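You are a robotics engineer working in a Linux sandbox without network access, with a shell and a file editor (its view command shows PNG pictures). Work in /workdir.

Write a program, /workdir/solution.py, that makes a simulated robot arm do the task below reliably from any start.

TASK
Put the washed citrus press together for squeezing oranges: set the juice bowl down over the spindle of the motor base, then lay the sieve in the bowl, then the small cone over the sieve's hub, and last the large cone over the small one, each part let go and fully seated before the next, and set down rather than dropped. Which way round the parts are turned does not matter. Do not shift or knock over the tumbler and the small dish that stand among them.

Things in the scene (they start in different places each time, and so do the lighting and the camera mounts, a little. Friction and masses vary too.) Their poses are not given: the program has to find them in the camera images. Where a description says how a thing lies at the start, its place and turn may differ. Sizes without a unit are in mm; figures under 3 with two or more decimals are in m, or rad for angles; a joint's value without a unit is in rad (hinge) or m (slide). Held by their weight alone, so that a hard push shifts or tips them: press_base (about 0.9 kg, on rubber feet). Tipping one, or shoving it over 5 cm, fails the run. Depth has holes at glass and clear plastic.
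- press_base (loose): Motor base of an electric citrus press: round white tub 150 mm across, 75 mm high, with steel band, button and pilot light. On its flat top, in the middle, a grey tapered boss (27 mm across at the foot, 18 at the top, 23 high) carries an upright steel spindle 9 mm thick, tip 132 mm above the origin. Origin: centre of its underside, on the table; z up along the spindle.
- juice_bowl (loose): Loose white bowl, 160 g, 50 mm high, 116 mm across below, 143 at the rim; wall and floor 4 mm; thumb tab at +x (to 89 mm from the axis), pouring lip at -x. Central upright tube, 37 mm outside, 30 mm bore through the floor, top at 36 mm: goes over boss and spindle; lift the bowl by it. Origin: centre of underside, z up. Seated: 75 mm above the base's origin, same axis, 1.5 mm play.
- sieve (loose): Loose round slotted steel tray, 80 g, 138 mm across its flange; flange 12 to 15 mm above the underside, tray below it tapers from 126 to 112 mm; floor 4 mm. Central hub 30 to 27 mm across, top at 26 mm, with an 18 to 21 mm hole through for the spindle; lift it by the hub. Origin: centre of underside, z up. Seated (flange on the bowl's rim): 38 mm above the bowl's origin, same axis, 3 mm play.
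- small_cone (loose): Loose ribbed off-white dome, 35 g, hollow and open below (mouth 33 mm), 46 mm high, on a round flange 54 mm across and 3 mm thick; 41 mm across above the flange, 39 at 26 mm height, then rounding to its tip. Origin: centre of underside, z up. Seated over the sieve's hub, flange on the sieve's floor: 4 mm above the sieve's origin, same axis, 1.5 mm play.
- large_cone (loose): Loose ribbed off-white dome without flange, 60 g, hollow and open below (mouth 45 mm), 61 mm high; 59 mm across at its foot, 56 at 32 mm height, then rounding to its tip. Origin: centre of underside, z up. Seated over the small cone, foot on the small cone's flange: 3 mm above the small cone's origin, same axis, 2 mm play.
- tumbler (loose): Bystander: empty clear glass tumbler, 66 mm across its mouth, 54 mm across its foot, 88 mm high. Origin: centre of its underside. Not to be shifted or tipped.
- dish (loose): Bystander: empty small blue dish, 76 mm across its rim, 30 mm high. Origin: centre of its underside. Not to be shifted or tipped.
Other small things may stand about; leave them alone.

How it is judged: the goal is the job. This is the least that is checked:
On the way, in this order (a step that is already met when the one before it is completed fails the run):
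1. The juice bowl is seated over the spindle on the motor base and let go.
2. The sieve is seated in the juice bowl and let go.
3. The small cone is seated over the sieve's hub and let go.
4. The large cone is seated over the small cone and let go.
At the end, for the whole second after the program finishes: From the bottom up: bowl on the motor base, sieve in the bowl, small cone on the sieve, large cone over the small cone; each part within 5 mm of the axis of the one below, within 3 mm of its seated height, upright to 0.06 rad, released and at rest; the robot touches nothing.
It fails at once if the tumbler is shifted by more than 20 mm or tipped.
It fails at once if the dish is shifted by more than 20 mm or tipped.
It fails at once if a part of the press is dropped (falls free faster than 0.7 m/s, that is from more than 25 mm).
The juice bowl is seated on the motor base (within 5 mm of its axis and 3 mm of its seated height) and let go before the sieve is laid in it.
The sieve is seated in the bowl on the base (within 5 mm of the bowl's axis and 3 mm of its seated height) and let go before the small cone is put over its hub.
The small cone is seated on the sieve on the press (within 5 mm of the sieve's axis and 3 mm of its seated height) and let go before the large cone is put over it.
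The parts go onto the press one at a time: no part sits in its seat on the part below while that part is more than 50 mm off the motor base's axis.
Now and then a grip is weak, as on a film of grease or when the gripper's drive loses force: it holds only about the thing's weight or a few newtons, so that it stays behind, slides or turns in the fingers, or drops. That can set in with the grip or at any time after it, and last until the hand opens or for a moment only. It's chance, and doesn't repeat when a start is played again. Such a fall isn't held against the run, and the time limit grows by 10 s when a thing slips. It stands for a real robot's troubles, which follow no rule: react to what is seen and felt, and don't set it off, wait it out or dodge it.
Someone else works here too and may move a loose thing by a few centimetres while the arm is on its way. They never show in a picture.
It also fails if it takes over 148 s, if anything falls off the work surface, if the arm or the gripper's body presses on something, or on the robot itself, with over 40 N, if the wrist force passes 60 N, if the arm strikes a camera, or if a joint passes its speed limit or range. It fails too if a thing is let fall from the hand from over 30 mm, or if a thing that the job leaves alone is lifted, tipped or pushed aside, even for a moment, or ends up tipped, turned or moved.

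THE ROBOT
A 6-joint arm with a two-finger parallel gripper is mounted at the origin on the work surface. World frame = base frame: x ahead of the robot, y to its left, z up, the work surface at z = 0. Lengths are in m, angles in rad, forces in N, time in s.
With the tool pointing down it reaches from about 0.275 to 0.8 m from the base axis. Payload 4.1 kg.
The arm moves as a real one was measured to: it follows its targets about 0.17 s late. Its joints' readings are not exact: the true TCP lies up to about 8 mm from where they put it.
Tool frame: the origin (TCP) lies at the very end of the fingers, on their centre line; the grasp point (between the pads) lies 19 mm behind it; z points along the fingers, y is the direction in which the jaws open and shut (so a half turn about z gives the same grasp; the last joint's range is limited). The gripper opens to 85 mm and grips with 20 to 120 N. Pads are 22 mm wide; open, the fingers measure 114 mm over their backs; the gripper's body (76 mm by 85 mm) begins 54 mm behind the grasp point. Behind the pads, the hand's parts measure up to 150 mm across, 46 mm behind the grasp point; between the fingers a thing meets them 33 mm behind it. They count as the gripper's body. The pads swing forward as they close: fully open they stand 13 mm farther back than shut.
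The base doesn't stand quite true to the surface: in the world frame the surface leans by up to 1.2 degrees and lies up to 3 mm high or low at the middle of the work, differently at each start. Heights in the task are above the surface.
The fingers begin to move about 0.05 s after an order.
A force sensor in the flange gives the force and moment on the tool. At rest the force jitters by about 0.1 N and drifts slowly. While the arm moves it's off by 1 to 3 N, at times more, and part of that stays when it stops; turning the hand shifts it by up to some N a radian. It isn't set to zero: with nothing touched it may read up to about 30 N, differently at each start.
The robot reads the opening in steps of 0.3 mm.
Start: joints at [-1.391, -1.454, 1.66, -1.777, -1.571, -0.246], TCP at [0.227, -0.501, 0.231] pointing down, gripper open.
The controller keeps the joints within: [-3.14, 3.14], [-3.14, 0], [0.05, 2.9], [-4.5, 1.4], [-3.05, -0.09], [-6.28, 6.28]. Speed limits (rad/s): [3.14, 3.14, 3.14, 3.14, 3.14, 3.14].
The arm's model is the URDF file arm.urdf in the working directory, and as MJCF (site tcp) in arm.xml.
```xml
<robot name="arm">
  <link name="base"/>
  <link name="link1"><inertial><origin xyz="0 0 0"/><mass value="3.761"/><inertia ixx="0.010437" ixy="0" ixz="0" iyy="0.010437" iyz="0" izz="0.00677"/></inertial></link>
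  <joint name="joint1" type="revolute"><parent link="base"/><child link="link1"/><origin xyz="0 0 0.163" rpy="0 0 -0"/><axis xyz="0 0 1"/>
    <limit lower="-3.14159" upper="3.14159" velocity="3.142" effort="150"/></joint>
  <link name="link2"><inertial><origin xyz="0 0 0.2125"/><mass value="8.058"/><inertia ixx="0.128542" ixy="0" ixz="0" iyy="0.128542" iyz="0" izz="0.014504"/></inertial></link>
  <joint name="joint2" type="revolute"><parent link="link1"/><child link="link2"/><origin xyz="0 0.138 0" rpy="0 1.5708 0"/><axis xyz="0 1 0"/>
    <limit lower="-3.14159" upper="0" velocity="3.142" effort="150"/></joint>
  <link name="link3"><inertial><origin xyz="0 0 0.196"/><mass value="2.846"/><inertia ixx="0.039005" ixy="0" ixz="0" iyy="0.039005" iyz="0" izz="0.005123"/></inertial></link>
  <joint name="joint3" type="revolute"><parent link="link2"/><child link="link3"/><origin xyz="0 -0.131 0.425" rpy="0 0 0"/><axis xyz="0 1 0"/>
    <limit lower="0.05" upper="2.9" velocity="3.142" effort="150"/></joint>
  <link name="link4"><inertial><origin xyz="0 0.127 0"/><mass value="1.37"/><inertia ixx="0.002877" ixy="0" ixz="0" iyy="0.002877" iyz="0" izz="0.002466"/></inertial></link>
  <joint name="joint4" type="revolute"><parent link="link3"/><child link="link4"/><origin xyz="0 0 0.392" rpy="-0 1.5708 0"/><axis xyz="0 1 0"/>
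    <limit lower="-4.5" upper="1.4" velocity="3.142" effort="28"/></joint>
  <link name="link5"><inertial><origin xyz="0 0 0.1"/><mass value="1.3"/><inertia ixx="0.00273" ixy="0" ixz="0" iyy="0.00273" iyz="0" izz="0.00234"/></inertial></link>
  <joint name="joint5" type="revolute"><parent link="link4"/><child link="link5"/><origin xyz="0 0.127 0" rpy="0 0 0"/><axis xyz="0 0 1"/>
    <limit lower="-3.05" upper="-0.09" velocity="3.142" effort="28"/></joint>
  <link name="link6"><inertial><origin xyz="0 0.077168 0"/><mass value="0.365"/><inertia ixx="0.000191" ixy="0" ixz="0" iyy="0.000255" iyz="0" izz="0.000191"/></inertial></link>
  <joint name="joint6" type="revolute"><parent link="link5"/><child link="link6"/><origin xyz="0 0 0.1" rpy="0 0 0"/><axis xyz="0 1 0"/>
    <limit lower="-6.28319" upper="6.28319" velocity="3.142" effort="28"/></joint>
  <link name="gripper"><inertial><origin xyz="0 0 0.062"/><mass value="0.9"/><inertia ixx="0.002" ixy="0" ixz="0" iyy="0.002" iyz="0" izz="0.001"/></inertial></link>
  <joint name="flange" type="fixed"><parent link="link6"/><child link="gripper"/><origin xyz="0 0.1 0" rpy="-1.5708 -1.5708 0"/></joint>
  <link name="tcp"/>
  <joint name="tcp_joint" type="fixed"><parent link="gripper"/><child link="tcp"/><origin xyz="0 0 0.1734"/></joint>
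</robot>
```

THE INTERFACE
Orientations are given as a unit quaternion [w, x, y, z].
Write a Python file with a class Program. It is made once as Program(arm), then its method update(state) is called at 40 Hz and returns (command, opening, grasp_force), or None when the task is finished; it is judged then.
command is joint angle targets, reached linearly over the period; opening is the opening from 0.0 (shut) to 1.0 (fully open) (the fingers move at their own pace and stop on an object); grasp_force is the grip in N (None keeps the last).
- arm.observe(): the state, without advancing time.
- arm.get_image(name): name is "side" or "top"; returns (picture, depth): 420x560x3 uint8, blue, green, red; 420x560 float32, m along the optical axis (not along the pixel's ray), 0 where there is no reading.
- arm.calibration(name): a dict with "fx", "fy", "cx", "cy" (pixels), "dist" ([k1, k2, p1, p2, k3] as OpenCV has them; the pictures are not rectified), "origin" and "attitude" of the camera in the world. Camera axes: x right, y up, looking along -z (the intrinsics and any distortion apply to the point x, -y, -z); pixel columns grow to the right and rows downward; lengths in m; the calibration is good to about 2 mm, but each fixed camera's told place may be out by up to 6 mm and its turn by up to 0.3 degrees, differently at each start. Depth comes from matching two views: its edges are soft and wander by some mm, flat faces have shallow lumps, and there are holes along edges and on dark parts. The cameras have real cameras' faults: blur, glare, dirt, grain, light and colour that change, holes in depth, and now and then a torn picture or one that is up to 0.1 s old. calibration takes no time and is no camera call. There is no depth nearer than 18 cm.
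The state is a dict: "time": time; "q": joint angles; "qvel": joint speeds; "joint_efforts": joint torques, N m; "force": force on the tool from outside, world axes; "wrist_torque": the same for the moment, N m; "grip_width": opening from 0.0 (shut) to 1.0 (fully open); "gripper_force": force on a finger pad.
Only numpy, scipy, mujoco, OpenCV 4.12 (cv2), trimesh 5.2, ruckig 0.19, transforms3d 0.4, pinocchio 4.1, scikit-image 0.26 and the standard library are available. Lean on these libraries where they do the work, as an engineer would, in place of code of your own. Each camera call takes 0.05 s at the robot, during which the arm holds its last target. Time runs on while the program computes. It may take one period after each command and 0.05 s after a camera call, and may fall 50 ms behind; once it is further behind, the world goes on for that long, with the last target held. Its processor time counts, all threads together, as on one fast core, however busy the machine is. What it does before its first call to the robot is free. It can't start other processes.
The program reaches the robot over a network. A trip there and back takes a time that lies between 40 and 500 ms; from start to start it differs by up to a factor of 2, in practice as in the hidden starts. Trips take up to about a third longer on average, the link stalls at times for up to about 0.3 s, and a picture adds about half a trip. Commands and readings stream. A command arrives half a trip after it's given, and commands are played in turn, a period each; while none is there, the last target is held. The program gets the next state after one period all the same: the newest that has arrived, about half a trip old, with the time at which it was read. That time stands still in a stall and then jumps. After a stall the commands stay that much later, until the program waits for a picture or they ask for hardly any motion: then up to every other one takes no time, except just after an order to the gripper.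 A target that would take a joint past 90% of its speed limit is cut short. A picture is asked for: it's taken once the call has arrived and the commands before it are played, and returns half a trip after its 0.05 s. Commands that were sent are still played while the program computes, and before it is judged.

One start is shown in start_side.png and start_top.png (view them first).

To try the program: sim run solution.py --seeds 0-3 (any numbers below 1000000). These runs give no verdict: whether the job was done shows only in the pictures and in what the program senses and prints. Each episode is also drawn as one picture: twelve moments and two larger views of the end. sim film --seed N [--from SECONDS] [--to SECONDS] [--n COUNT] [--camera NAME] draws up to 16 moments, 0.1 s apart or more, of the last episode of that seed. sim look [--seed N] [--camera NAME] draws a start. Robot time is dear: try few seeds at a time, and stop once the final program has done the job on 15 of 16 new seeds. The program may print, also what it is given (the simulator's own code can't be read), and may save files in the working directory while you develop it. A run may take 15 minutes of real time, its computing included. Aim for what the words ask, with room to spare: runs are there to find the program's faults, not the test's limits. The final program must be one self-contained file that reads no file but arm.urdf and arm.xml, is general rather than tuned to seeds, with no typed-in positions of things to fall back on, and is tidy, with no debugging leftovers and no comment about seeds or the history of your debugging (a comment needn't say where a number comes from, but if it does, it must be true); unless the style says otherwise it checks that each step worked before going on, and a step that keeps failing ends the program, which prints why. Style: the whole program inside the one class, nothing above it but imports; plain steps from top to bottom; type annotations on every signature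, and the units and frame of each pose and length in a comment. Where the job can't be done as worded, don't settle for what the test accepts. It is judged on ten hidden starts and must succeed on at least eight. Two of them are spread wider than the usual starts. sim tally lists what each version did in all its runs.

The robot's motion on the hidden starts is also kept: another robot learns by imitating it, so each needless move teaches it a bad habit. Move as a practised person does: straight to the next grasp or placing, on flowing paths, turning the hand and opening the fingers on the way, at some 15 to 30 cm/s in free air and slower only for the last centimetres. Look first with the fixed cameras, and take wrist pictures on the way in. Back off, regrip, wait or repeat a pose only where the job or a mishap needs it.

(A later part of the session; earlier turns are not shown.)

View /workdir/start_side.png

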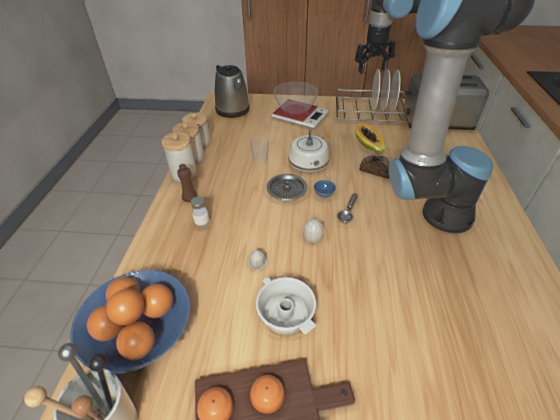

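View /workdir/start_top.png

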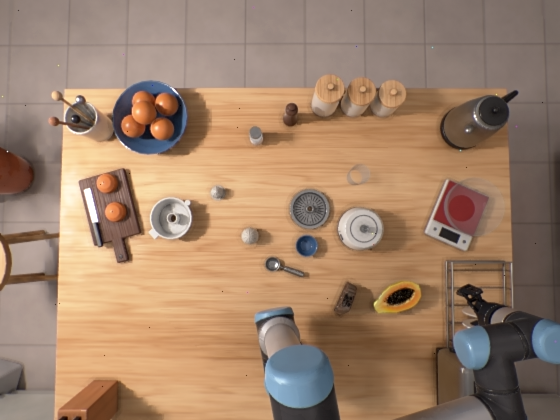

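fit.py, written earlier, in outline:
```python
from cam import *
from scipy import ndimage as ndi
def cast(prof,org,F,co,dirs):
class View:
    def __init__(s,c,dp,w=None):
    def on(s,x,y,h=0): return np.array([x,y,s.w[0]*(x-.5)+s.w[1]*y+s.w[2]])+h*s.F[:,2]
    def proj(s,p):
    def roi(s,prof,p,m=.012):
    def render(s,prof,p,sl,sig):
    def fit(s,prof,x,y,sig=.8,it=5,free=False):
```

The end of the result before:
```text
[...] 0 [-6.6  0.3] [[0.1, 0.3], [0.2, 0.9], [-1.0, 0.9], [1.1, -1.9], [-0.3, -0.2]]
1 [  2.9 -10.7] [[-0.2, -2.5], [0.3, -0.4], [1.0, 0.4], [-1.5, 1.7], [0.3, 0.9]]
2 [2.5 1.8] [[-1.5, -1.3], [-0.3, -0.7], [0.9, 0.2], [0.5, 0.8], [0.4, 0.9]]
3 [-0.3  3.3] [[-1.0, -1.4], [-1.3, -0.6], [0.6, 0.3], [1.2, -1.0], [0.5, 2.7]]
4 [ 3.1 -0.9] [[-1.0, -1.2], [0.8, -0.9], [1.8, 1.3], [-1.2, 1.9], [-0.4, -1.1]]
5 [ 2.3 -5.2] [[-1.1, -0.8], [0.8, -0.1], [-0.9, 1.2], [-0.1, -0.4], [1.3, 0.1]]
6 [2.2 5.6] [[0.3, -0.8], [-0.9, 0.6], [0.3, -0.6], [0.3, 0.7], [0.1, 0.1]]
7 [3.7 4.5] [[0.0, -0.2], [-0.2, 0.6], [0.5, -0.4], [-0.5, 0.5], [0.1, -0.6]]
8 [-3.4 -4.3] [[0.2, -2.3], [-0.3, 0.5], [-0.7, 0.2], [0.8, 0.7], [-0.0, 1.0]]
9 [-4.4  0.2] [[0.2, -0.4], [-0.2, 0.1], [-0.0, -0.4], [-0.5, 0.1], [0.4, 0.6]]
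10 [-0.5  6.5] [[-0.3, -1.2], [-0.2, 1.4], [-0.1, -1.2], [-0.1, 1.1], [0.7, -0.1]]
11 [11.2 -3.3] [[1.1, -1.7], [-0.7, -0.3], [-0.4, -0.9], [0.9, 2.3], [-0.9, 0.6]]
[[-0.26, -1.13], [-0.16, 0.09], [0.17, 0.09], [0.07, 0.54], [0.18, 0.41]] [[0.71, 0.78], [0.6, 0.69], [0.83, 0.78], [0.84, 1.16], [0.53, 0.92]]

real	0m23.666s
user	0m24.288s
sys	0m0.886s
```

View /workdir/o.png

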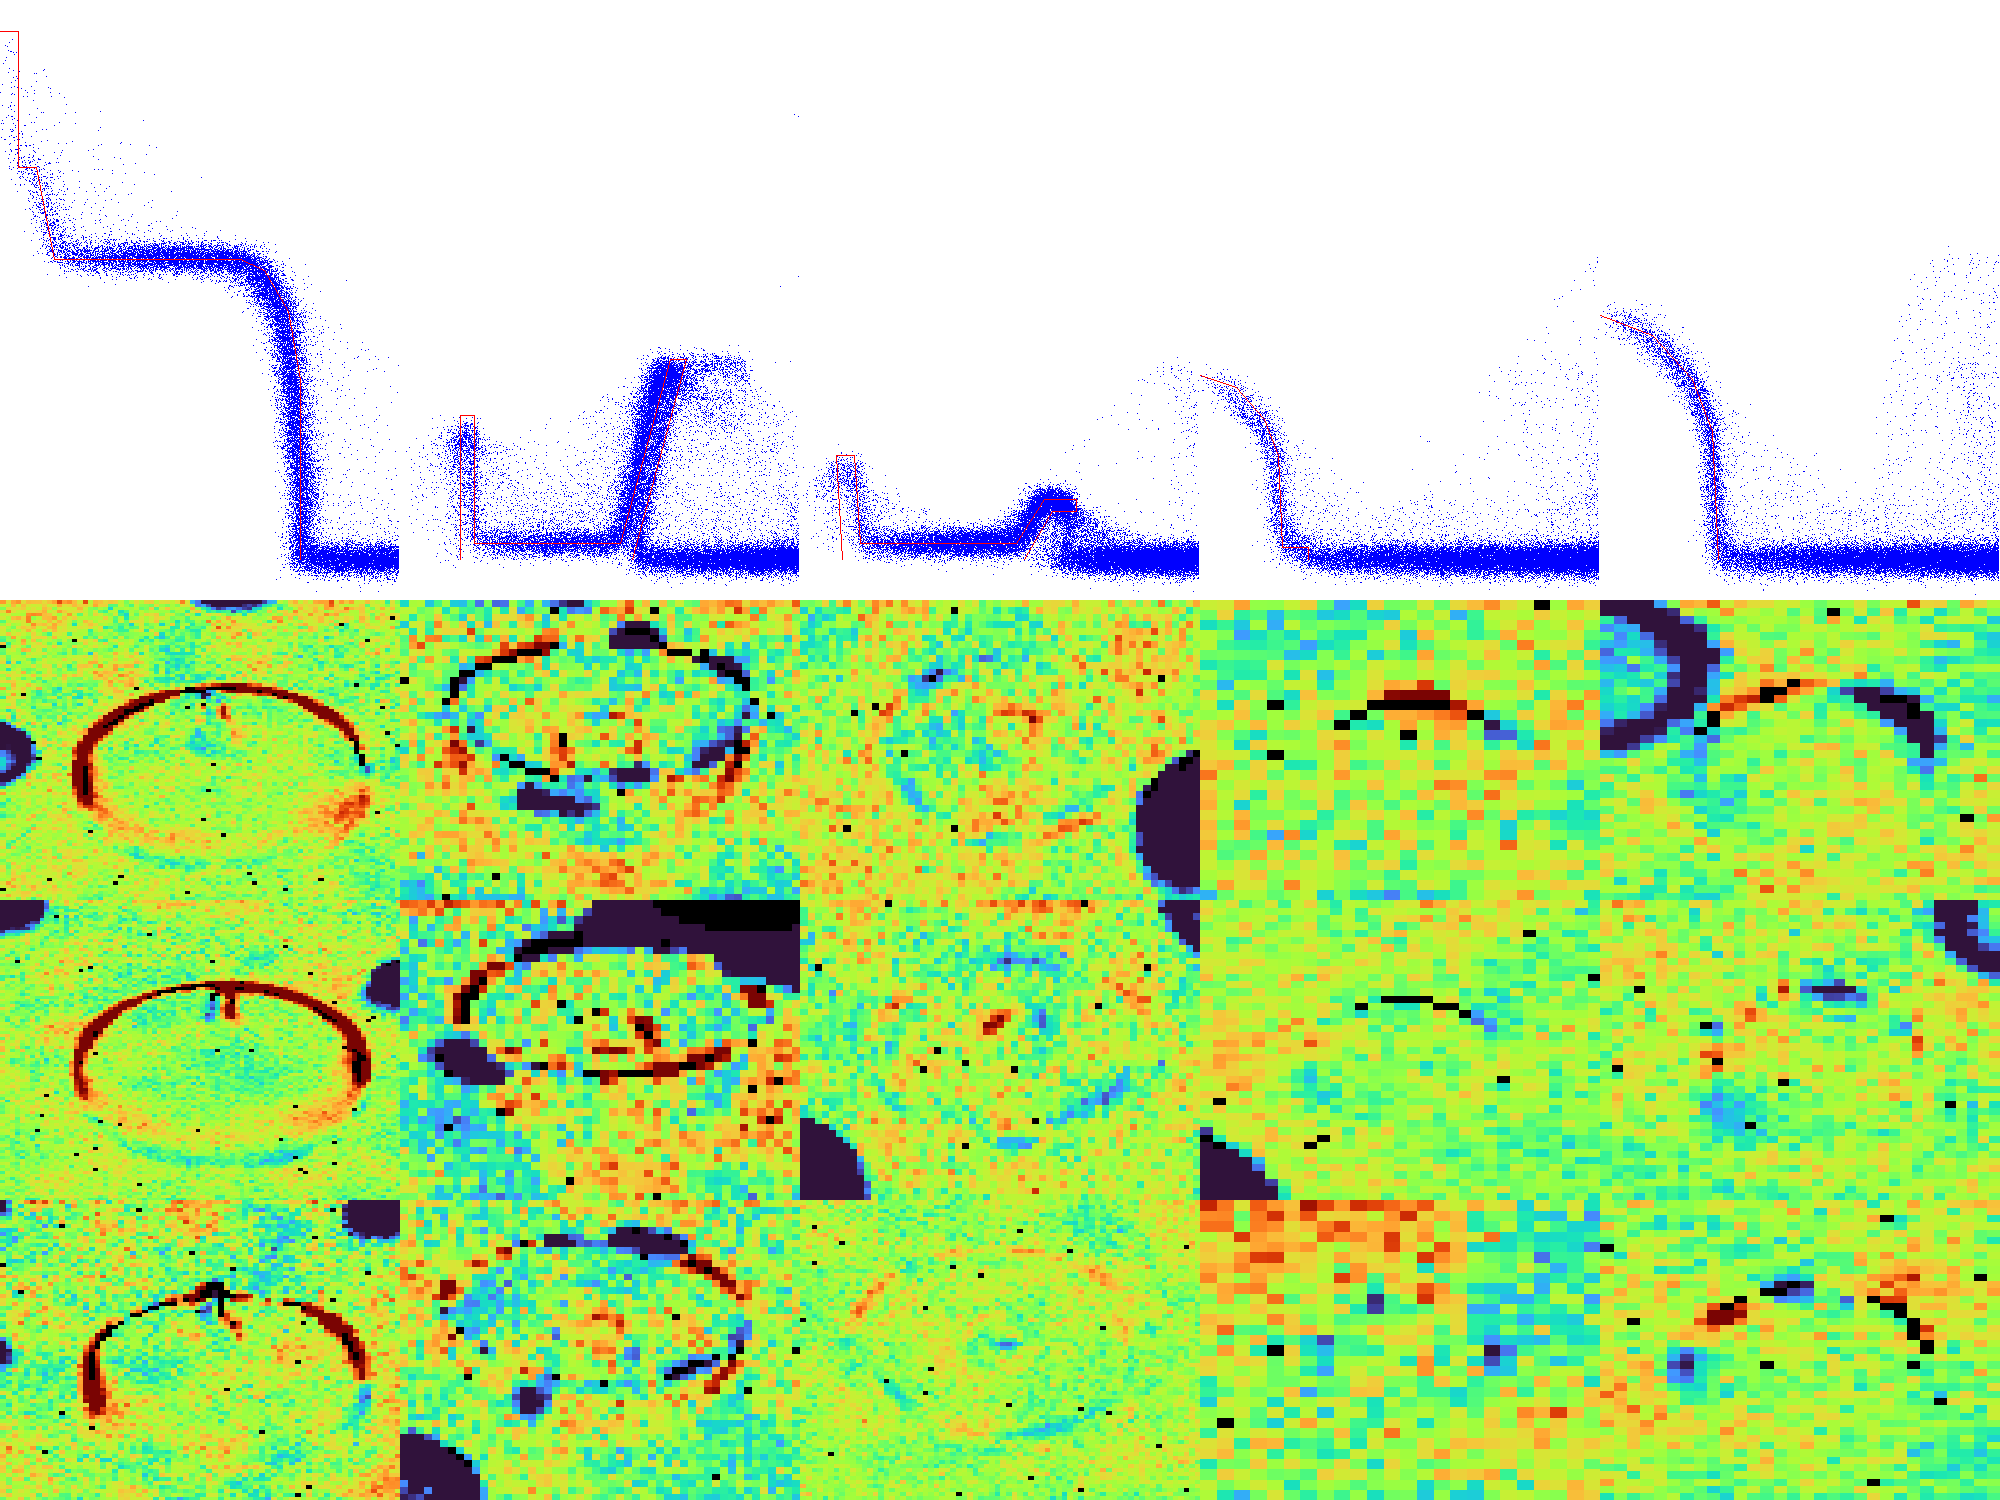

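```bash
cd /workdir; cat > prof.py <<'E'
from fit import *
import sys
R=pickle.load(open('R.pkl','rb'));Vs=[]
for i in range(12):
  d=pickle.load(open(f'data/g{i}.pkl','rb'))
  for n in('top','side'):Vs.append((i,n,View(d['cal'][n],d[n][0][1])))
M={'base':(lambda a:[(a[0],0),(a[1],12),(a[2],30),(a[3],50),(a[4],65),(a[5],72),(a[6],75),(13.5,75),(9,98),(4.5,98),(4.5,132),(0,132)],[75,75,74,72,69,65,60]),
'small':(lambda a:[(27,0),(27,3),(20.5,3),(19.5,26),(a[0],35),(a[1],42),(0,46)],[16,10]),
'large':(lambda a:[(29.5,0),(28,32),(a[0],45),(a[1],55),(0,61)],[23,14]),
'sieve':(lambda a:[(56,0),(63,12),(69,12),(69,15),(a[0],15),(a[1],4),(15,4),(13.5,26),(9,26),(10.5,0)],[61,54]),
'bowl':(lambda a:[(58,0),(71.5,50),(67.5,50),(a[0],4),(18.5,4),(18.5,36),(15,36),(15,0)],[55])}
for k,(f,a) in M.items():
  a=np.array(a+[.8,.8],float);P=[R[i,n,0,k].copy() for i,n,V in Vs]
  for it in range(6):
    H=np.zeros((len(a)+48,)*2)+1e-3*np.eye(len(a)+48);g=np.zeros(len(a)+48);c=0
    for j,(i,n,V) in enumerate(Vs):
      sl=V.roi(PROF[k],V.on(*P[j]));m=V.dp[sl]>0
      rd=lambda a,p:V.render(np.array(f(a))*1e-3,V.on(*p),sl,a[-1] if n=='top' else a[-2])[m]
      r=V.dp[sl][m]-rd(a,P[j]);J=np.zeros((len(r),len(g)))
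      for q in range(len(a)):
        h=1 if q<len(a)-2 else .1;e=np.eye(len(a))[q]*h;J[:,q]=(rd(a+e,P[j])-rd(a-e,P[j]))/2/h
      for q in range(2):e=np.eye(2)[q]*.0015;J[:,len(a)+2*j+q]=(rd(a,P[j]+e)-rd(a,P[j]-e))/3
      v=.003**2+(J[:,len(a):]**2).sum(1);W=1/v/(1+r*r/v/4)**2
      H+=J.T@(J*W[:,None]);g+=J.T@(W*r);c+=np.mean(r*r/v/(4+r*r/v))
    s=np.linalg.solve(H,g)*1.3;a+=s[:len(a)]
    for j in range(24):P[j]+=s[len(a)+2*j:][:2]*1e-3
  print(k,a.round(2),c/24)
E
OMP_NUM_THREADS=1 python3 prof.py
```

```text
base [72.31 75.44 73.06 71.5  68.6  64.38 59.25  0.65  0.75] 0.23033311178959157
small [15.73  8.37  0.71  0.75] 0.18783406591992002
large [23.21 14.56  0.7   0.76] 0.18507761484801086
sieve [58.58 57.55  0.8   0.81] 0.19277030105850065
bowl [53.69  0.73  0.7 ] 0.2262993415206155
```

```bash
cd /workdir; cat > solution.py <<'E'
from collections.abc import Callable, Generator
from typing import Any, NamedTuple

import cv2
import mujoco
import numpy as np
from scipy import ndimage
from scipy.spatial.transform import Rotation
from transforms3d.quaternions import quat2mat


class Program:
    """Puts the citrus press together: bowl, sieve, small cone, large cone.

    Everything that matters is round, so it is found by drawing its outline into a depth
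    picture and comparing. The wrist is found the same way, which cancels the errors of the
    camera's mount and of the joint readings.

    Units are m, rad, s and N unless a comment says otherwise. Frames:
      world  the robot's base frame.
      table  the world frame, tilted and lifted so that the surface is z = 0, as the side
             camera sees it. Poses are in this frame unless a comment says otherwise.
      arm    the table frame as the joint readings have it: arm = table - self.skew.
    """

    class Part(NamedTuple):
        name: str
        outline: np.ndarray  # rows of (radius, height), m, in the part's own frame
        radius: float  # m, room it takes around its axis
        seat: float = 0.0  # m, its origin above the surface when it sits on the press
        grip_height: float = 0.0  # m, the TCP above its origin when it is held
        grip_width: float = 0.0  # m, its thickness there
        catch: float = 0.0  # m above its seat, where the close fit begins

    class Solid(NamedTuple):
        outline: np.ndarray  # rows of (radius, height), m, in its own frame
        origin: np.ndarray  # m, table frame
        turn: np.ndarray = np.eye(3)  # rotation from its own frame to the table frame

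    class Camera(NamedTuple):
        origin: np.ndarray  # m, table frame
        turn: np.ndarray  # rotation from the camera's frame to the table frame
        rays: np.ndarray  # per pixel, table frame, per m of depth
        lens: dict[str, Any]

    class View(NamedTuple):
        camera: "Program.Camera"
        depth: np.ndarray  # m, 0 where there is no reading
        points: np.ndarray  # per pixel, m, table frame

    class Match(NamedTuple):
        solid: "Program.Solid"
        agreement: float  # share of its unhidden pixels that fit the picture
        coverage: float  # share of all its pixels that fit the picture

        @property
        def good(self) -> bool:
            return self.agreement > 0.8 and self.coverage > 0.25

    class Failure(Exception):
        """The job cannot be finished."""

    # Outlines are typed in mm: the task's sizes, with the curves between them fitted to pictures.
    BASE = Part("motor base", 1e-3 * np.array(
        [(72.5, 0), (75, 12), (73, 30), (71.5, 50), (68.5, 65), (64.5, 72), (59, 75), (13.5, 75),
         (9, 98), (4.5, 98), (4.5, 132), (0, 132)]), 0.075)
    BOWL = Part("juice bowl", 1e-3 * np.array(
        [(58, 0), (71.5, 50), (67.5, 50), (54, 4), (18.5, 4), (18.5, 36), (15, 36), (15, 0)]),
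        0.089, 0.075, 0.016, 0.037, 0.023)
    SIEVE = Part("sieve", 1e-3 * np.array(
        [(56, 0), (63, 12), (69, 12), (69, 15), (60, 15), (56, 4), (15, 4), (13.5, 26), (9, 26),
         (10.5, 0)]), 0.069, 0.113, 0.011, 0.029, 0.019)
    SMALL_CONE = Part("small cone", 1e-3 * np.array(
        [(27, 0), (27, 3), (20.5, 3), (19.5, 26), (15.7, 35), (8.4, 42), (0, 46)]),
        0.027, 0.117, 0.014, 0.040, 0.022)
    LARGE_CONE = Part("large cone", 1e-3 * np.array(
        [(29.5, 0), (28, 32), (23.2, 45), (14.5, 55), (0, 61)]), 0.030, 0.120, 0.016, 0.057, 0.020)
    STACK = (BASE, BOWL, SIEVE, SMALL_CONE, LARGE_CONE)
    # The gripper's body and the wrist above it, heights from the TCP, fitted to pictures.
    WRIST = 1e-3 * np.array([(37.5, 122), (37.5, 163), (32, 165), (32, 170), (37.5, 180),
                             (38.5, 235), (38.5, 305), (35, 320), (28, 326), (0, 327)])
    GLASS_HEIGHT = 0.088  # m

    PERIOD = 0.025  # s
    FULL_OPENING = 0.085  # m
    FINGER_ROOM = 0.022  # m, opening beyond a part's thickness
    GRIP_FORCE = 25.0  # N
    FREE_SPEED = 0.27  # m/s
    TURN_SPEED = 1.3  # rad/s
    HEADROOM = 0.025  # m, kept above everything on the way
    REACH = (0.275, 0.83)  # m from the robot's axis
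    CELL = 0.003  # m, side of a cell of the search grid
    TRIES = 4

    def __init__(self, arm: Any) -> None:
        self.model = mujoco.MjModel.from_xml_path("arm.xml")
        self.data = mujoco.MjData(self.model)
        self.arm = arm
        self.state = arm.observe()
        self.joints = np.array(self.state["q"], float)  # rad, last target
        self.pose = np.zeros(4)  # last target: TCP x, y, z (m) and yaw of the jaws (rad), arm frame
        self.opening = self.FULL_OPENING  # m, last target
        self.skew = np.zeros(3)  # m, the TCP as the side camera sees it minus as the joints put it
        self.table_origin = np.zeros(3)  # m, world frame
        self.table_turn = np.eye(3)  # rotation from the table frame to the world frame
        self.cameras: dict[str, Program.Camera] = {}
        self.places: dict[str, np.ndarray] = {}  # origin of each part, m, table frame
        self.clutter = np.zeros((0, 3))  # points on everything else, m, table frame
        self.seated = 1  # how many of STACK are in place
        self.steps = self.assemble()

    def update(self, state: dict[str, Any]) -> tuple[np.ndarray, float, float] | None:
        self.state = state
        try:
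            next(self.steps)
        except StopIteration:
            return None
        except self.Failure as failure:
            self.report(f"giving up: {failure}")
            return None
        return self.joints, self.opening / self.FULL_OPENING, self.GRIP_FORCE

    def report(self, message: str) -> None:
        print(f"{self.state['time']:6.2f} s  {message}")

    # ---------------------------------------------------------------- the job
    # Steps are generators: each yield sends the current targets for one period.

    def assemble(self) -> Generator[None, None, None]:
        self.survey()
        for part in self.STACK[1:]:
            for _ in range(self.TRIES):
                if (yield from self.pick(part)) and (yield from self.place(part)):
                    break
            else:
                raise self.Failure(f"the {part.name} is not seated after {self.TRIES} tries")
            self.seated += 1
            self.report(f"{part.name} seated")
        clear = self.pose[:3].copy()  # m, arm frame
        clear[2] = self.press_top() + 2 * self.HEADROOM - self.skew[2]
        yield from self.follow(self.path([(clear, self.pose[3], self.opening, 0.15)]))
        yield from self.hold(0.2)
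        self.report("the press is together")

    def survey(self) -> None:
        """Finds the surface, the parts and everything else with both cameras."""
        side, top = self.level("side"), self.level("top")
        self.pose = self.measured_pose()
        pairs = []  # a part's place as (top, side) see it, m, table frame
        for part in self.STACK:
            seen = self.detect(part, [top, side])
            if not any(match.good for match in seen):
                raise self.Failure(f"cannot find the {part.name}")
            if all(match.good for match in seen):
                pairs.append([match.solid.origin for match in seen])
            self.places[part.name] = seen[seen[1].good].solid.origin
        if pairs:
            shift = np.mean(np.diff(pairs, axis=1), axis=(0, 1))  # m, from the top view to the side
            self.cameras["top"] = top.camera._replace(origin=top.camera.origin + shift)
            top = self.View(self.cameras["top"], top.depth, top.points + shift)
        self.clutter = np.vstack([self.opaque_things(top), self.glass_things(side)])

    def pick(self, part: Part) -> Generator[None, None, bool]:
        """Goes to the part, looks again from just above it, and grips it."""
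        opening = part.grip_width + self.FINGER_ROOM
        grip = np.array([0, 0, part.grip_height])  # m, from the part's origin to the TCP
        hover = np.array([0, 0, part.outline[:, 1].max() + 0.03])  # m, likewise
        place = self.places[part.name]
        yield from self.follow(self.route(place + hover, self.free_yaw(part, place + grip), opening))
        yield from self.hold(0.15)
        side = self.look("side")
        self.find_wrist(side)
        match = self.detect(part, [side], place)[0]
        if not match.good:
            self.report(f"cannot see the {part.name}")
            return False
        place = self.places[part.name] = match.solid.origin
        yaw = self.free_yaw(part, place + grip)
        goal = place + grip - self.skew  # m, arm frame
        above = place + hover - self.skew - [0, 0, 0.015]  # m, arm frame
        legs = [(above, yaw, opening, 0.12), (goal + [0, 0, 0.012], yaw, opening, 0.12),
                (goal, yaw, opening, 0.06)]
        rest = self.force()
        if (yield from self.follow(self.path(legs), lambda: (self.force() - rest)[2] > 10)):
            self.report(f"the fingers struck something beside the {part.name}")
            return False
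        yield from self.hold(0.1)
        self.opening = 0.0
        yield from self.hold(1.2, lambda: self.state["gripper_force"] > 0.5 * self.GRIP_FORCE)
        if abs(self.width() - part.grip_width) > 0.005:
            self.report(f"missed the {part.name}")
            self.opening = opening
            yield from self.hold(0.4)
            return False
        return True

    def place(self, part: Part) -> Generator[None, None, bool]:
        """Carries the held part over the press, lines it up by sight and sets it down."""
        gripped = self.width()
        press = self.places[self.BASE.name]
        hover = press + [0, 0, self.press_top() + self.HEADROOM + part.grip_height]  # TCP, m
        route = self.route(hover, self.facing_yaw(press), 0.0, part)
        if (yield from self.follow(route, lambda: self.width() < gripped - 0.005)):
            raise self.Failure(f"the {part.name} slipped out")
        yield from self.hold(0.15)
        side = self.look("side")
        self.find_wrist(side)
        seat = self.find_seat(side, part)
        held = self.find_held(side, part)
        goal = self.pose[:3] + seat - held.solid.origin  # m, arm frame
        height = yield from self.lower(part, goal)
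        self.opening = part.grip_width + self.FINGER_ROOM
        yield from self.hold(1.0, lambda: self.width() > part.grip_width + 0.004)
        side = self.look("side")
        match = self.fit(side, [self.Solid(part.outline, seat)], self.press(),
                         self.shifts(0.004, 0.004, 0.01))
        self.places[part.name] = match.solid.origin
        return True

    def lower(self, part: Part, goal: np.ndarray) -> Generator[None, None, float]:
        """Lowers the TCP to goal (m, arm frame) until the part rests; gives how far above, m."""
        up = np.array([0, 0, 1.0])
        yaw = self.pose[3]
        legs = [(np.r_[goal[:2], self.pose[2] - 0.012], yaw, 0.0, 0.08),
                (goal + (part.catch + 0.005) * up, yaw, 0.0, 0.08),
                (goal + 0.004 * up, yaw, 0.0, 0.035),
                (goal - 0.007 * up, yaw, 0.0, 0.010)]
        rest = self.force()
        for target in self.path(legs):
            if (self.force() - rest)[2] > 3.5:
                self.aim(np.r_[self.pose[:2], self.measured_pose()[2], yaw])
                break
            self.aim(target[:4])
            yield
        return self.pose[2] - goal[2]

    # ---------------------------------------------------------------- what is where

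    def press(self, base: np.ndarray | None = None) -> list[Solid]:
        """The press as far as it is built, with its base's origin at base (m)."""
        base = self.places[self.BASE.name] if base is None else base
        return [self.Solid(part.outline, base + [0, 0, part.seat])
                for part in self.STACK[:self.seated]]

    def press_top(self) -> float:
        """Height of the press so far above the surface, m."""
        return max(part.seat + part.outline[:, 1].max() for part in self.STACK[:self.seated])

    def obstacles(self, ignore: Part | None = None) -> np.ndarray:
        """Points (m) on the tops of all things but the ignored part."""
        angles = np.linspace(0, 2 * np.pi, 36, endpoint=False)
        ring = np.c_[np.cos(angles), np.sin(angles), 0 * angles]
        points = [self.clutter]
        for index, part in enumerate(self.STACK):
            if part is not ignore:
                on_press = self.places[self.BASE.name] + [0, 0, part.seat]
                origin = on_press if index < self.seated else self.places[part.name]
                points.append(origin + [0, 0, part.outline[:, 1].max()] + part.radius * ring)
        return np.vstack(points)

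    def detect(self, part: Part, views: list[View], near: np.ndarray | None = None) -> list[Match]:
        """Finds the part upright on the surface in each view, anywhere or near a place (m)."""
        solid = self.Solid(part.outline, np.zeros(3))
        place = self.search(views, [solid], near)
        return [self.fit(view, [solid._replace(origin=place)], [], self.shifts(0.01, 0.01, 0))
                for view in views]

    def find_wrist(self, side: View) -> None:
        """Measures how far the hand is from where the joint readings put it."""
        tcp = self.measured_pose()[:3]  # m, arm frame
        match = self.fit(side, [self.Solid(self.WRIST, tcp + self.skew)], [],
                         self.shifts(0.01, 0.01, 0.008))
        self.skew = match.solid.origin - tcp

    def find_seat(self, side: View, part: Part) -> np.ndarray:
        """Where the part's origin has to go, m."""
        base = self.search([side], self.press(np.zeros(3)), self.places[self.BASE.name])
        match = self.fit(side, self.press(base), [], self.shifts(0.01, 0.01, 0))
        self.places[self.BASE.name] = match.solid.origin
        *lower, upper = self.press()
        if part in (self.SMALL_CONE, self.LARGE_CONE):
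            match = self.fit(side, [upper], lower, self.shifts(0.002, 0.002, 0))
        return np.r_[match.solid.origin[:2], part.seat]

    def find_held(self, side: View, part: Part) -> Match:
        """Finds the part between the fingers."""
        pose = self.measured_pose()
        origin = pose[:3] + self.skew - [0, 0, part.grip_height]  # m
        return self.fit(self.without_fingers(side), [self.Solid(part.outline, origin)],
                        self.press(), self.shifts(0.004, 0.004, 0.004))

    def without_fingers(self, view: View) -> View:
        """The view with the readings on the gripper blanked."""
        pose = self.measured_pose()
        along, across, up = np.moveaxis(self.hand_frame(view.points, pose[:3] + self.skew, pose[3]), -1, 0)
        fingers = (abs(along) > self.width() / 2 - 0.001) & (up > -0.004) & (abs(across) < 0.016)
        fingers &= abs(along) < self.width() / 2 + 0.018
        palm = (up > 0.048) & (abs(across) < 0.045) & (abs(along) < 0.08)
        mask = ndimage.binary_dilation((fingers | palm) & (view.depth > 0))
        return view._replace(depth=np.where(mask, 0, view.depth))

    def opaque_things(self, top: View) -> np.ndarray:
        """Points (m) on everything that stands on the surface, bar the robot and the parts."""
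        points, valid = top.points, top.depth > 0
        tcp = self.pose[:3]
        hand = (np.linalg.norm(points[..., :2] - tcp[:2], axis=-1) < 0.1) & (points[..., 2] > tcp[2] - 0.02)
        robot = valid & (hand | (points[..., 2] > 0.3) | (np.linalg.norm(points[..., :2], axis=-1) < 0.2))
        raised = ndimage.binary_opening(valid & (points[..., 2] > 0.012), np.ones((2, 2)))
        points = points[raised & ~ndimage.binary_dilation(robot, iterations=3)]
        for part in self.STACK:
            apart = np.linalg.norm(points[:, :2] - self.places[part.name][:2], axis=1)
            points = points[apart > part.radius + 0.012]
        # What stands under the hand cannot be seen: keep the starting height there.
        return np.vstack([points[points[:, 0] > 0.1], tcp - [0, 0, self.HEADROOM]])

    def glass_things(self, side: View) -> np.ndarray:
        """Points (m) on top of things that show as holes from their foot to a tumbler's height."""
        holes = ndimage.binary_opening(side.depth == 0, np.ones((5, 5)))
        grid = np.mgrid[0.15:0.9:0.005, -0.6:0.6:0.005].reshape(2, -1).T  # x, y, m
        glass = np.ones(len(grid), bool)
        for height, may_be_hidden in ((0.004, True), (self.GLASS_HEIGHT - 0.008, False)):
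            pixels, depth = self.project(side.camera, np.c_[grid, np.full(len(grid), height)])
            column, row = np.clip(np.round(pixels).astype(int), 0, [559, 419]).T
            hidden = may_be_hidden & (side.depth[row, column] < depth - 0.02)
            glass &= holes[row, column] | hidden
        return np.c_[grid[glass], np.full(glass.sum(), self.GLASS_HEIGHT)]

    # ---------------------------------------------------------------- pictures

    def level(self, name: str) -> View:
        """Takes a camera's first picture and places the camera by the surface that it sees."""
        lens = self.arm.calibration(name)
        matrix = np.array([[lens["fx"], 0, lens["cx"]], [0, lens["fy"], lens["cy"]], [0, 0, 1]])
        depth = self.arm.get_image(name)[1]
        pixels = np.indices(depth.shape, float)[::-1].reshape(2, -1).T
        flat = cv2.undistortPoints(pixels[:, None].copy(), matrix, np.array(lens["dist"]))[:, 0]
        turn = quat2mat(lens["attitude"])
        rays = np.c_[flat * [1, -1], -np.ones(len(flat))].reshape(*depth.shape, 3) @ turn.T  # world
        x, y, z = (lens["origin"] + rays * depth[..., None])[::2, ::2].reshape(-1, 3).T  # m, world
        work = (x > 0.2) & (x < self.REACH[1]) & (abs(y) < 0.55)
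        terms, plane = np.c_[x, y, np.ones_like(x)], np.zeros(3)
        for band in (0.03, 0.015, 0.008, 0.006):  # m
            near = work & (abs(terms @ plane - z) < band)
            plane = np.linalg.lstsq(terms[near], z[near], rcond=None)[0]
        tilt = Rotation.align_vectors([[-plane[0], -plane[1], 1]], [[0, 0, 1]])[0].as_matrix()
        origin = np.array([0, 0, plane[2]])  # m, world frame
        if name == "side":
            self.table_origin, self.table_turn = origin, tilt
        camera = self.cameras[name] = self.Camera(
            (lens["origin"] - origin) @ tilt, tilt.T @ turn, (rays @ tilt).astype(np.float32), lens)
        return self.View(camera, depth, camera.origin + camera.rays * depth[..., None])

    def look(self, name: str) -> View:
        depth = self.arm.get_image(name)[1]
        self.state = self.arm.observe()
        camera = self.cameras[name]
        return self.View(camera, depth, camera.origin + camera.rays * depth[..., None])

    @staticmethod
    def project(camera: Camera, points: np.ndarray) -> tuple[np.ndarray, np.ndarray]:
        """Pixels (column, row) and depths (m) of points (m, table frame)."""
        local = (points - camera.origin) @ camera.turn * [1, -1, -1]  # m, OpenCV's camera frame
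        flat = local[:, :2] / local[:, 2:]
        lens, square = camera.lens, np.sum(flat ** 2, axis=1, keepdims=True)
        k1, k2, _, _, k3 = lens["dist"]
        flat = flat * (1 + square * (k1 + square * (k2 + square * k3)))
        return flat * [lens["fx"], lens["fy"]] + [lens["cx"], lens["cy"]], local[:, 2]

    def search(self, views: list[View], solids: list[Solid], near: np.ndarray | None) -> np.ndarray:
        """Rough place (m) on the surface of upright solids that stand on one axis.

        Every seen point votes for the places that would put it on the solids and against
        those that would put it in or beside them.
        """
        outline = np.vstack([np.linspace(solid.outline[:-1], solid.outline[1:], 30).reshape(-1, 2)
                             + [0, solid.origin[2]] for solid in solids])
        radius, top = outline.max(axis=0)
        span = int((radius + 0.012) / self.CELL)
        radii = np.hypot(*np.mgrid[-span:span + 1, -span:span + 1]) * self.CELL
        steps = np.arange(span + 1) * self.CELL
        if near is None:
            low, high = np.array([0.1, -0.7]), np.array([0.95, 0.7])
        else:
            low, high = near[:2] - radius - 0.09, near[:2] + radius + 0.09
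        shape = tuple(((high - low) / self.CELL).astype(int))
        layer = 0.007  # m
        layers = int(top / layer) + 2
        kernels = []
        for index in range(layers):
            gap = np.hypot(steps[:, None] - outline[:, 0], (index + 0.5) * layer - outline[:, 1]).min(axis=1)
            vote = 2 * np.exp(-0.5 * (gap / 0.004) ** 2) - 1
            if index == 0:
                vote = np.minimum(vote, 0) * (steps < outline[0, 0])
            kernels.append(np.interp(radii, steps, vote, right=0).astype(np.float32))
        total = np.zeros(shape, np.float32)
        for view in views:
            valid = view.depth > 0
            points = view.points[valid]
            cells = np.c_[np.maximum(points[:, 2], 0) / layer, (points[:, :2] - low) / self.CELL + 0.5]
            if near is None:
                cells[:, 0] = np.minimum(cells[:, 0], layers - 1)
            inside = np.all((cells >= 0) & (cells < (layers, *shape)), axis=1)
            counts = np.bincount(np.ravel_multi_index(cells[inside].astype(int).T, (layers, *shape)),
                                 view.depth[valid][inside] ** 2, layers * shape[0] * shape[1])
            votes = sum(cv2.filter2D(count, -1, kernel, borderType=cv2.BORDER_CONSTANT) for count, kernel
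                        in zip(counts.reshape(layers, *shape).astype(np.float32), kernels))
            # The cameras may disagree by a centimetre.
            total += votes if len(views) == 1 else ndimage.maximum_filter(votes, 7) + 0.1 * votes
        grid = low + np.moveaxis(np.indices(shape), 0, -1) * self.CELL
        total[np.linalg.norm(grid, axis=-1) > self.REACH[1]] = -np.inf
        return np.r_[grid[np.unravel_index(total.argmax(), shape)], 0]

    @staticmethod
    def shifts(x: float, y: float, z: float) -> np.ndarray:
        """Freedoms for fit: how far (m) a thing may be off along each axis of the table frame."""
        freedoms = np.diag([x, y, z, 0, 0, 0])
        return freedoms[freedoms.any(axis=1)]

    def fit(self, view: View, solids: list[Solid], others: list[Solid], freedoms: np.ndarray) -> Match:
        """Moves the solids as one until their drawing matches the view; gives the first one.

        Each row of freedoms is a likely size of error: a shift (m) and a rotation vector (rad)
        about the first solid's origin, table frame. The others stand still and hide or back them.
        """
        camera, pivot = view.camera, solids[0].origin
        corners = np.vstack([solid.origin + np.array(
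            [(x * (radius + 0.012), y * (radius + 0.012), z) for radius, z in solid.outline
             for x in (-1, 1) for y in (-1, 1)]) @ solid.turn.T for solid in solids])
        pixels, distances = self.project(camera, corners)
        left, upper = np.clip(pixels.min(axis=0) - 2, 0, [556, 416]).astype(int)
        right, lower = np.clip(pixels.max(axis=0) + 3, [left + 4, upper + 4], [560, 420]).astype(int)
        seen = view.depth[upper:lower, left:right]
        valid = seen > 0
        fine = 2 if seen.size < 3500 else 1
        rays = cv2.resize(camera.rays[upper:lower, left:right], None, fx=fine, fy=fine)
        back = np.minimum(float(-camera.origin[2]) / np.minimum(rays[..., 2], -0.01),
                          self.cast(others, camera.origin, rays))

        def moved(amounts: np.ndarray) -> list[Program.Solid]:
            twist = amounts @ freedoms
            turn = Rotation.from_rotvec(twist[3:]).as_matrix()
            return [self.Solid(solid.outline, pivot + twist[:3] + turn @ (solid.origin - pivot),
                               turn @ solid.turn) for solid in solids]

        def soften(depth: np.ndarray) -> np.ndarray:
            blurred = cv2.GaussianBlur(depth, (0, 0), 0.75 * fine)
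            return cv2.resize(blurred, seen.shape[::-1], interpolation=cv2.INTER_AREA)

        def draw(amounts: np.ndarray) -> np.ndarray:
            return soften(np.minimum(back, self.cast(moved(amounts), camera.origin, rays)))

        amounts = np.zeros(len(freedoms))
        sizes = np.linalg.norm(freedoms * [1, 1, 1, 0.04, 0.04, 0.04], axis=1)  # m moved per unit
        for tolerance in (6, 4, 3, 2, 2, 2):  # standard deviations
            drawn = draw(amounts)
            if tolerance > 2:
                slopes = np.stack([(draw(amounts + step) - draw(amounts - step))[valid] / (2 * step.max())
                                   for step in np.diag(0.0015 / sizes)], axis=1)
            error = (seen - drawn)[valid]
            # Depth is good to 3 mm, and its edges wander by a third of a pixel.
            variance = 0.003 ** 2 + sum(slope ** 2 for slope in np.gradient(drawn))[valid] / 9
            weights = 1 / variance / (1 + error ** 2 / variance / tolerance ** 2) ** 2
            weights /= 10  # neighbouring pixels err together
            normal = slopes.T @ (slopes * weights[:, None]) + np.eye(len(amounts))
            amounts += np.linalg.solve(normal, slopes.T @ (weights * error) - amounts)
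        telling = soften(back) - drawn > 0.01
        fits = abs(error) < 2.5 * np.sqrt(variance)
        shown = telling[valid] & (fits | (error > -0.03))
        fitting = np.sum(telling[valid] & fits)
        return self.Match(moved(amounts)[0], fitting / max(shown.sum(), 1), fitting / max(telling.sum(), 1))

    @staticmethod
    def cast(solids: list[Solid], eye: np.ndarray, rays: np.ndarray) -> np.ndarray:
        """Depth (m) at which each ray from the eye (m, table frame) meets the solids."""
        nearest = np.full(rays.shape[:2], np.inf, np.float32)
        for outline, origin, turn in solids:
            start = ((eye - origin) @ turn).astype(np.float32)  # m, the solid's frame
            dx, dy, dz = np.moveaxis(rays @ turn.astype(np.float32), -1, 0)
            with np.errstate(all="ignore"):
                # At height z a ray's squared distance from the axis is aa + 2 ab z + bb z^2.
                bx, by = dx / dz, dy / dz
                ax, ay = start[0] - bx * start[2], start[1] - by * start[2]
                aa, ab, bb = ax * ax + ay * ay, ax * bx + ay * by, bx * bx + by * by
                for (r, z), (dr, dh) in zip(outline.tolist(), np.diff(outline, axis=0).tolist()):
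                    a = bb * dh * dh - dr * dr
                    b = (ab + bb * z) * dh - r * dr
                    root = np.sqrt(b * b - a * (aa + (2 * ab + bb * z) * z - r * r))
                    for share in ((root - b) / a, (-root - b) / a):
                        np.minimum(nearest, (z - start[2] + share * dh) / dz, out=nearest,
                                   where=abs(share - 0.5) <= 0.5001)
        return nearest

    # ---------------------------------------------------------------- planning

    @staticmethod
    def hand_frame(points: np.ndarray, tcp: np.ndarray, yaw: float) -> np.ndarray:
        """Points (m) from the TCP: along the jaws' travel, across it, and up."""
        return (points - tcp) @ Rotation.from_euler("z", yaw).as_matrix()

    def facing_yaw(self, place: np.ndarray) -> float:
        """The nearest yaw (rad) at which the side camera sees between the fingers at place (m)."""
        x, y, _ = self.cameras["side"].origin - place
        return self.pose[3] + (np.arctan2(y, x) - self.pose[3]) % np.pi - np.pi / 2

    def free_yaw(self, part: Part, tcp: np.ndarray) -> float:
        """The yaw (rad) closest to facing the side camera that leaves the hand room at tcp (m)."""
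        points = self.obstacles(part)
        points = points[np.linalg.norm(points[:, :2] - tcp[:2], axis=1) < 0.13]
        fingers = (part.grip_width + self.FINGER_ROOM) / 2 + 0.015
        # Boxes round the fingers, their links and the body: half sizes and lowest height, m.
        boxes = ((fingers, 0.012, -0.01), (0.075, 0.02, 0.03), (0.043, 0.038, 0.063))
        facing = self.facing_yaw(tcp)

        def cost(yaw: float) -> float:
            along, across, up = self.hand_frame(points, tcp, yaw).T
            room = min(np.hypot(np.maximum(abs(along) - a, 0), np.maximum(abs(across) - b, 0))[up > z]
                       .min(initial=0.025) for a, b, z in boxes)
            return abs(yaw - facing) - 200 * room

        return min(facing + np.radians(np.arange(-90, 91, 6)), key=cost)

    def route(self, goal: np.ndarray, yaw: float, opening: float, load: Part | None = None) -> np.ndarray:
        """A path for the TCP over everything to goal (m, table frame), yaw (rad) and opening (m)."""
        start = self.pose[:3] + self.skew
        length = np.linalg.norm(goal[:2] - start[:2])
        shares = np.linspace(0, 1, int(length / 0.01) + 2)
        track = start[:2] + shares[:, None] * (goal - start)[:2]
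        track *= np.maximum(1, self.REACH[0] / np.linalg.norm(track, axis=1, keepdims=True))
        # Discs round the fingers, their links and the load: radius and depth below the TCP, m.
        discs = [(0.057, 0.0), (0.075, -0.04)] + ([(load.radius, load.grip_height)] if load else [])
        points = self.obstacles(load)
        apart = np.hypot(track[:, :1] - points[:, 0], track[:, 1:] - points[:, 1])
        floor = self.HEADROOM + np.max([np.where(apart < radius + 0.02, points[:, 2], 0).max(axis=1) + drop
                                        for radius, drop in discs], axis=0)
        floor[0], floor[-1] = max(floor[0], start[2] + 0.02), max(floor[-1], goal[2])
        # Pull the path taut over the floor.
        heights, index = floor.copy(), 0
        while index < len(floor) - 1:
            ahead = np.arange(1, len(floor) - index)
            reach = ahead[np.argmax((floor[index + 1:] - floor[index]) / ahead)]
            heights[index:index + reach + 1] = np.linspace(floor[index], floor[index + reach], reach + 1)
            index += reach
        legs = [(np.r_[xy, height] - self.skew, self.pose[3] + share * (yaw - self.pose[3]),
                 self.opening + share * (opening - self.opening), self.FREE_SPEED)
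                for xy, height, share in zip(track, heights, shares)]
        legs[0] = (*legs[0][:3], 0.18)
        return self.path(legs + [(goal - self.skew, yaw, opening, 0.18)], 0.45)

    def path(self, legs: list[tuple[np.ndarray, float, float, float]], blend: float = 0.3) -> np.ndarray:
        """Targets (x, y, z, yaw, opening) for each period, corners rounded over blend s.

        Each leg is (TCP in m in the arm frame, yaw in rad, opening in m, speed in m/s).
        """
        knots = np.array([np.r_[self.pose, self.opening]] + [np.r_[leg[:3]] for leg in legs])
        moves = np.diff(knots, axis=0)
        spans = np.maximum(np.linalg.norm(moves[:, :3], axis=1) / [leg[3] for leg in legs],
                           abs(moves[:, 3]) / self.TURN_SPEED)
        times = np.r_[0, np.cumsum(spans + 1e-6)]
        window = np.hanning(round(blend / self.PERIOD) + 2)[1:-1]
        ticks = np.arange(2 - len(window), times[-1] / self.PERIOD + len(window)) * self.PERIOD
        return np.stack([np.convolve(np.interp(ticks, times, column), window / window.sum(), "valid")
                         for column in knots.T], axis=1)

    # ---------------------------------------------------------------- the arm

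    def follow(self, path: np.ndarray, alarm: Callable[[], bool] | None = None) -> Generator[None, None, bool]:
        """Plays a path; tells whether the alarm cut it short."""
        for target in path:
            if alarm and alarm():
                return True
            self.aim(target[:4])
            self.opening = target[4]
            yield
        return False

    def hold(self, seconds: float, until: Callable[[], bool] | None = None) -> Generator[None, None, None]:
        for _ in range(round(seconds / self.PERIOD)):
            if until and until():
                return
            yield

    def aim(self, pose: np.ndarray) -> None:
        """Makes pose (x, y, z in m and yaw in rad, arm frame) the target."""
        self.pose = np.array(pose)
        self.joints = self.solve(self.pose, 3)

    def solve(self, pose: np.ndarray, rounds: int) -> np.ndarray:
        """Joint angles (rad) for a pose (m, rad, arm frame), the hand square to the surface."""
        position = self.table_origin + self.table_turn @ pose[:3]  # m, world frame
        cos, sin = np.cos(pose[3]), np.sin(pose[3])
        turn = self.table_turn @ np.array([[-sin, cos, 0], [cos, sin, 0], [0, 0, -1]])
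        joints, jacobian = self.joints.copy(), np.zeros((6, 6))
        for _ in range(rounds):
            at, facing = self.kinematics(joints)
            mujoco.mj_jacSite(self.model, self.data, jacobian[:3], jacobian[3:], 0)
            error = np.r_[position - at, Rotation.from_matrix(turn @ facing.T).as_rotvec()]
            step = jacobian.T @ np.linalg.solve(jacobian @ jacobian.T + 1e-5 * np.eye(6), error)
            joints = np.clip(joints + np.clip(step, -0.3, 0.3), *self.model.jnt_range.T)
        return joints

    def kinematics(self, joints: np.ndarray) -> tuple[np.ndarray, np.ndarray]:
        """The TCP's position (m) and rotation in the world frame."""
        self.data.qpos[:] = joints
        mujoco.mj_kinematics(self.model, self.data)
        mujoco.mj_comPos(self.model, self.data)
        return self.data.site_xpos[0].copy(), self.data.site_xmat[0].reshape(3, 3).copy()

    def measured_pose(self) -> np.ndarray:
        """The TCP (m) and yaw (rad) in the arm frame, from the joint readings."""
        position, turn = self.kinematics(self.state["q"])
        jaws = turn[:, 1] @ self.table_turn
        return np.r_[(position - self.table_origin) @ self.table_turn, np.arctan2(jaws[1], jaws[0])]

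    def force(self) -> np.ndarray:
        """Force on the tool (N, table frame), with the sensor's offset still in it."""
        return self.state["force"] @ self.table_turn

    def width(self) -> float:
        """The gap between the pads, m."""
        return self.state["grip_width"] * self.FULL_OPENING
E
cat > off.py <<'E'
import pickle,time,sys,numpy as np
from solution import Program
class Arm:
    def __init__(s,d,j=0):s.d=d;s.j=j
    def observe(s):return s.d['st']
    def calibration(s,n):return s.d['cal'][n]
    def get_image(s,n):return s.d[n][s.j]
if __name__=='__main__':
  for i in range(12):
    d=pickle.load(open(f'data/g{i}.pkl','rb'));p=Program(Arm(d));f=p.fit;L=[]
    def fit(*a):
        m=f(*a);L.append(m);return m
    p.fit=fit;t=time.process_time()
    try:p.survey()
    except Exception as e:print(e)
    print(i,round(time.process_time()-t,2),len(p.clutter),' | '.join(f'{a.solid.origin[:2].round(2)} {a.agreement:.2f} {a.coverage:.2f} {b.agreement:.2f} {b.coverage:.2f}' for a,b in zip(L[::2],L[1::2])))
  for k in(0,1):
    D=pickle.load(open(f'data/p{k}.pkl','rb'))
    for s in D['shots']:
        d={'cal':D['cal'],'st':s['s'],'side':[s['side']],'top':[s['top']]}
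        if s is D['shots'][0]:p=Program(Arm(d));p.level('side');f=p.fit;p.fit=fit
        p.arm=Arm(d);v=p.look('side');p.skew=np.zeros(3);t=time.process_time();p.find_wrist(v);a=p.skew;t=time.process_time()-t;p.find_wrist(v)
        print(k,(a*1e3).round(1),(p.skew*1e3).round(1),L[-1][1:],round(t,3))
E
OMP_NUM_THREADS=1 python3 off.py
```

```text
list indices must be integers or slices, not numpy.bool
0 0.43 0 [ 0.46 -0.21] 0.97 0.96 0.97 0.83
list indices must be integers or slices, not numpy.bool
1 0.37 0 [0.55 0.28] 0.98 0.87 1.00 0.97
list indices must be integers or slices, not numpy.bool
2 0.39 0 [ 0.7 -0.1] 0.97 0.96 1.00 0.95
list indices must be integers or slices, not numpy.bool
3 0.39 0 [0.48 0.32] 0.98 0.95 1.00 0.97
list indices must be integers or slices, not numpy.bool
4 0.38 0 [ 0.69 -0.1 ] 0.98 0.91 0.99 0.95
list indices must be integers or slices, not numpy.bool
5 0.39 0 [ 0.46 -0.27] 0.97 0.96 0.96 0.92
list indices must be integers or slices, not numpy.bool
6 0.39 0 [ 0.5  -0.37] 0.99 0.98 0.95 0.90
list indices must be integers or slices, not numpy.bool
7 0.35 0 [ 0.44 -0.21] 0.98 0.96 0.98 0.93
list indices must be integers or slices, not numpy.bool
8 0.34 0 [0.66 0.03] 0.98 0.97 1.00 0.96
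list indices must be integers or slices, not numpy.bool
9 0.34 0 [ 0.55 -0.28] 0.98 0.93 0.99 0.94
list indices must be integers or slices, not numpy.bool
10 0.36 0 [ 0.41 -0.28] 0.98 0.95 0.97 0.91
list indices must be integers or slices, not numpy.bool
11 0.35 0 [0.54 0.08] 0.97 0.88 0.99 0.95
0 [-2.1  4.5 -5.4] [-2.4  4.6 -9.9] (np.float64(0.8585418933623504), np.float64(0.47702539298669894)) 0.02
0 [-2.2  3.7 -1.6] [-2.7  4.  -3.8] (np.float64(0.8404392764857881), np.float64(0.587624209575429)) 0.012
0 [-2.4  3.  -3.6] [-2.5  3.1 -7. ] (np.float64(0.9078174423859015), np.float64(0.7208467886616433)) 0.013
0 [-1.3  2.7 -4.1] [-1.5  2.8 -4.7] (np.float64(0.9672131147540983), np.float64(0.8282411230388109)) 0.014
0 [-0.4  1.8 -3.8] [-0.4  1.9 -4.3] (np.float64(0.9954584775086506), np.float64(0.8843419788664746)) 0.018
1 [ 3.3 -6.8 -6.1] [  5.5  -7.4 -10.5] (np.float64(0.8970398970398971), np.float64(0.5117474302496329)) 0.018
1 [ 4.6 -5.6 -1.2] [ 7.2 -6.2 -0.9] (np.float64(0.8725176169122357), np.float64(0.6320185614849188)) 0.021
1 [ 3.6 -5.8 -1. ] [ 5.7 -6.2 -0.7] (np.float64(0.9041591320072333), np.float64(0.735564545788893)) 0.013
1 [ 3.1 -5.7 -0.4] [ 5.7 -6.2  0.1] (np.float64(0.9577464788732394), np.float64(0.8114086146682189)) 0.014
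1 [ 3.  -5.8 -0.8] [ 5.6 -6.  -0.2] (np.float64(0.9887350387233044), np.float64(0.8742477692467316)) 0.017
```

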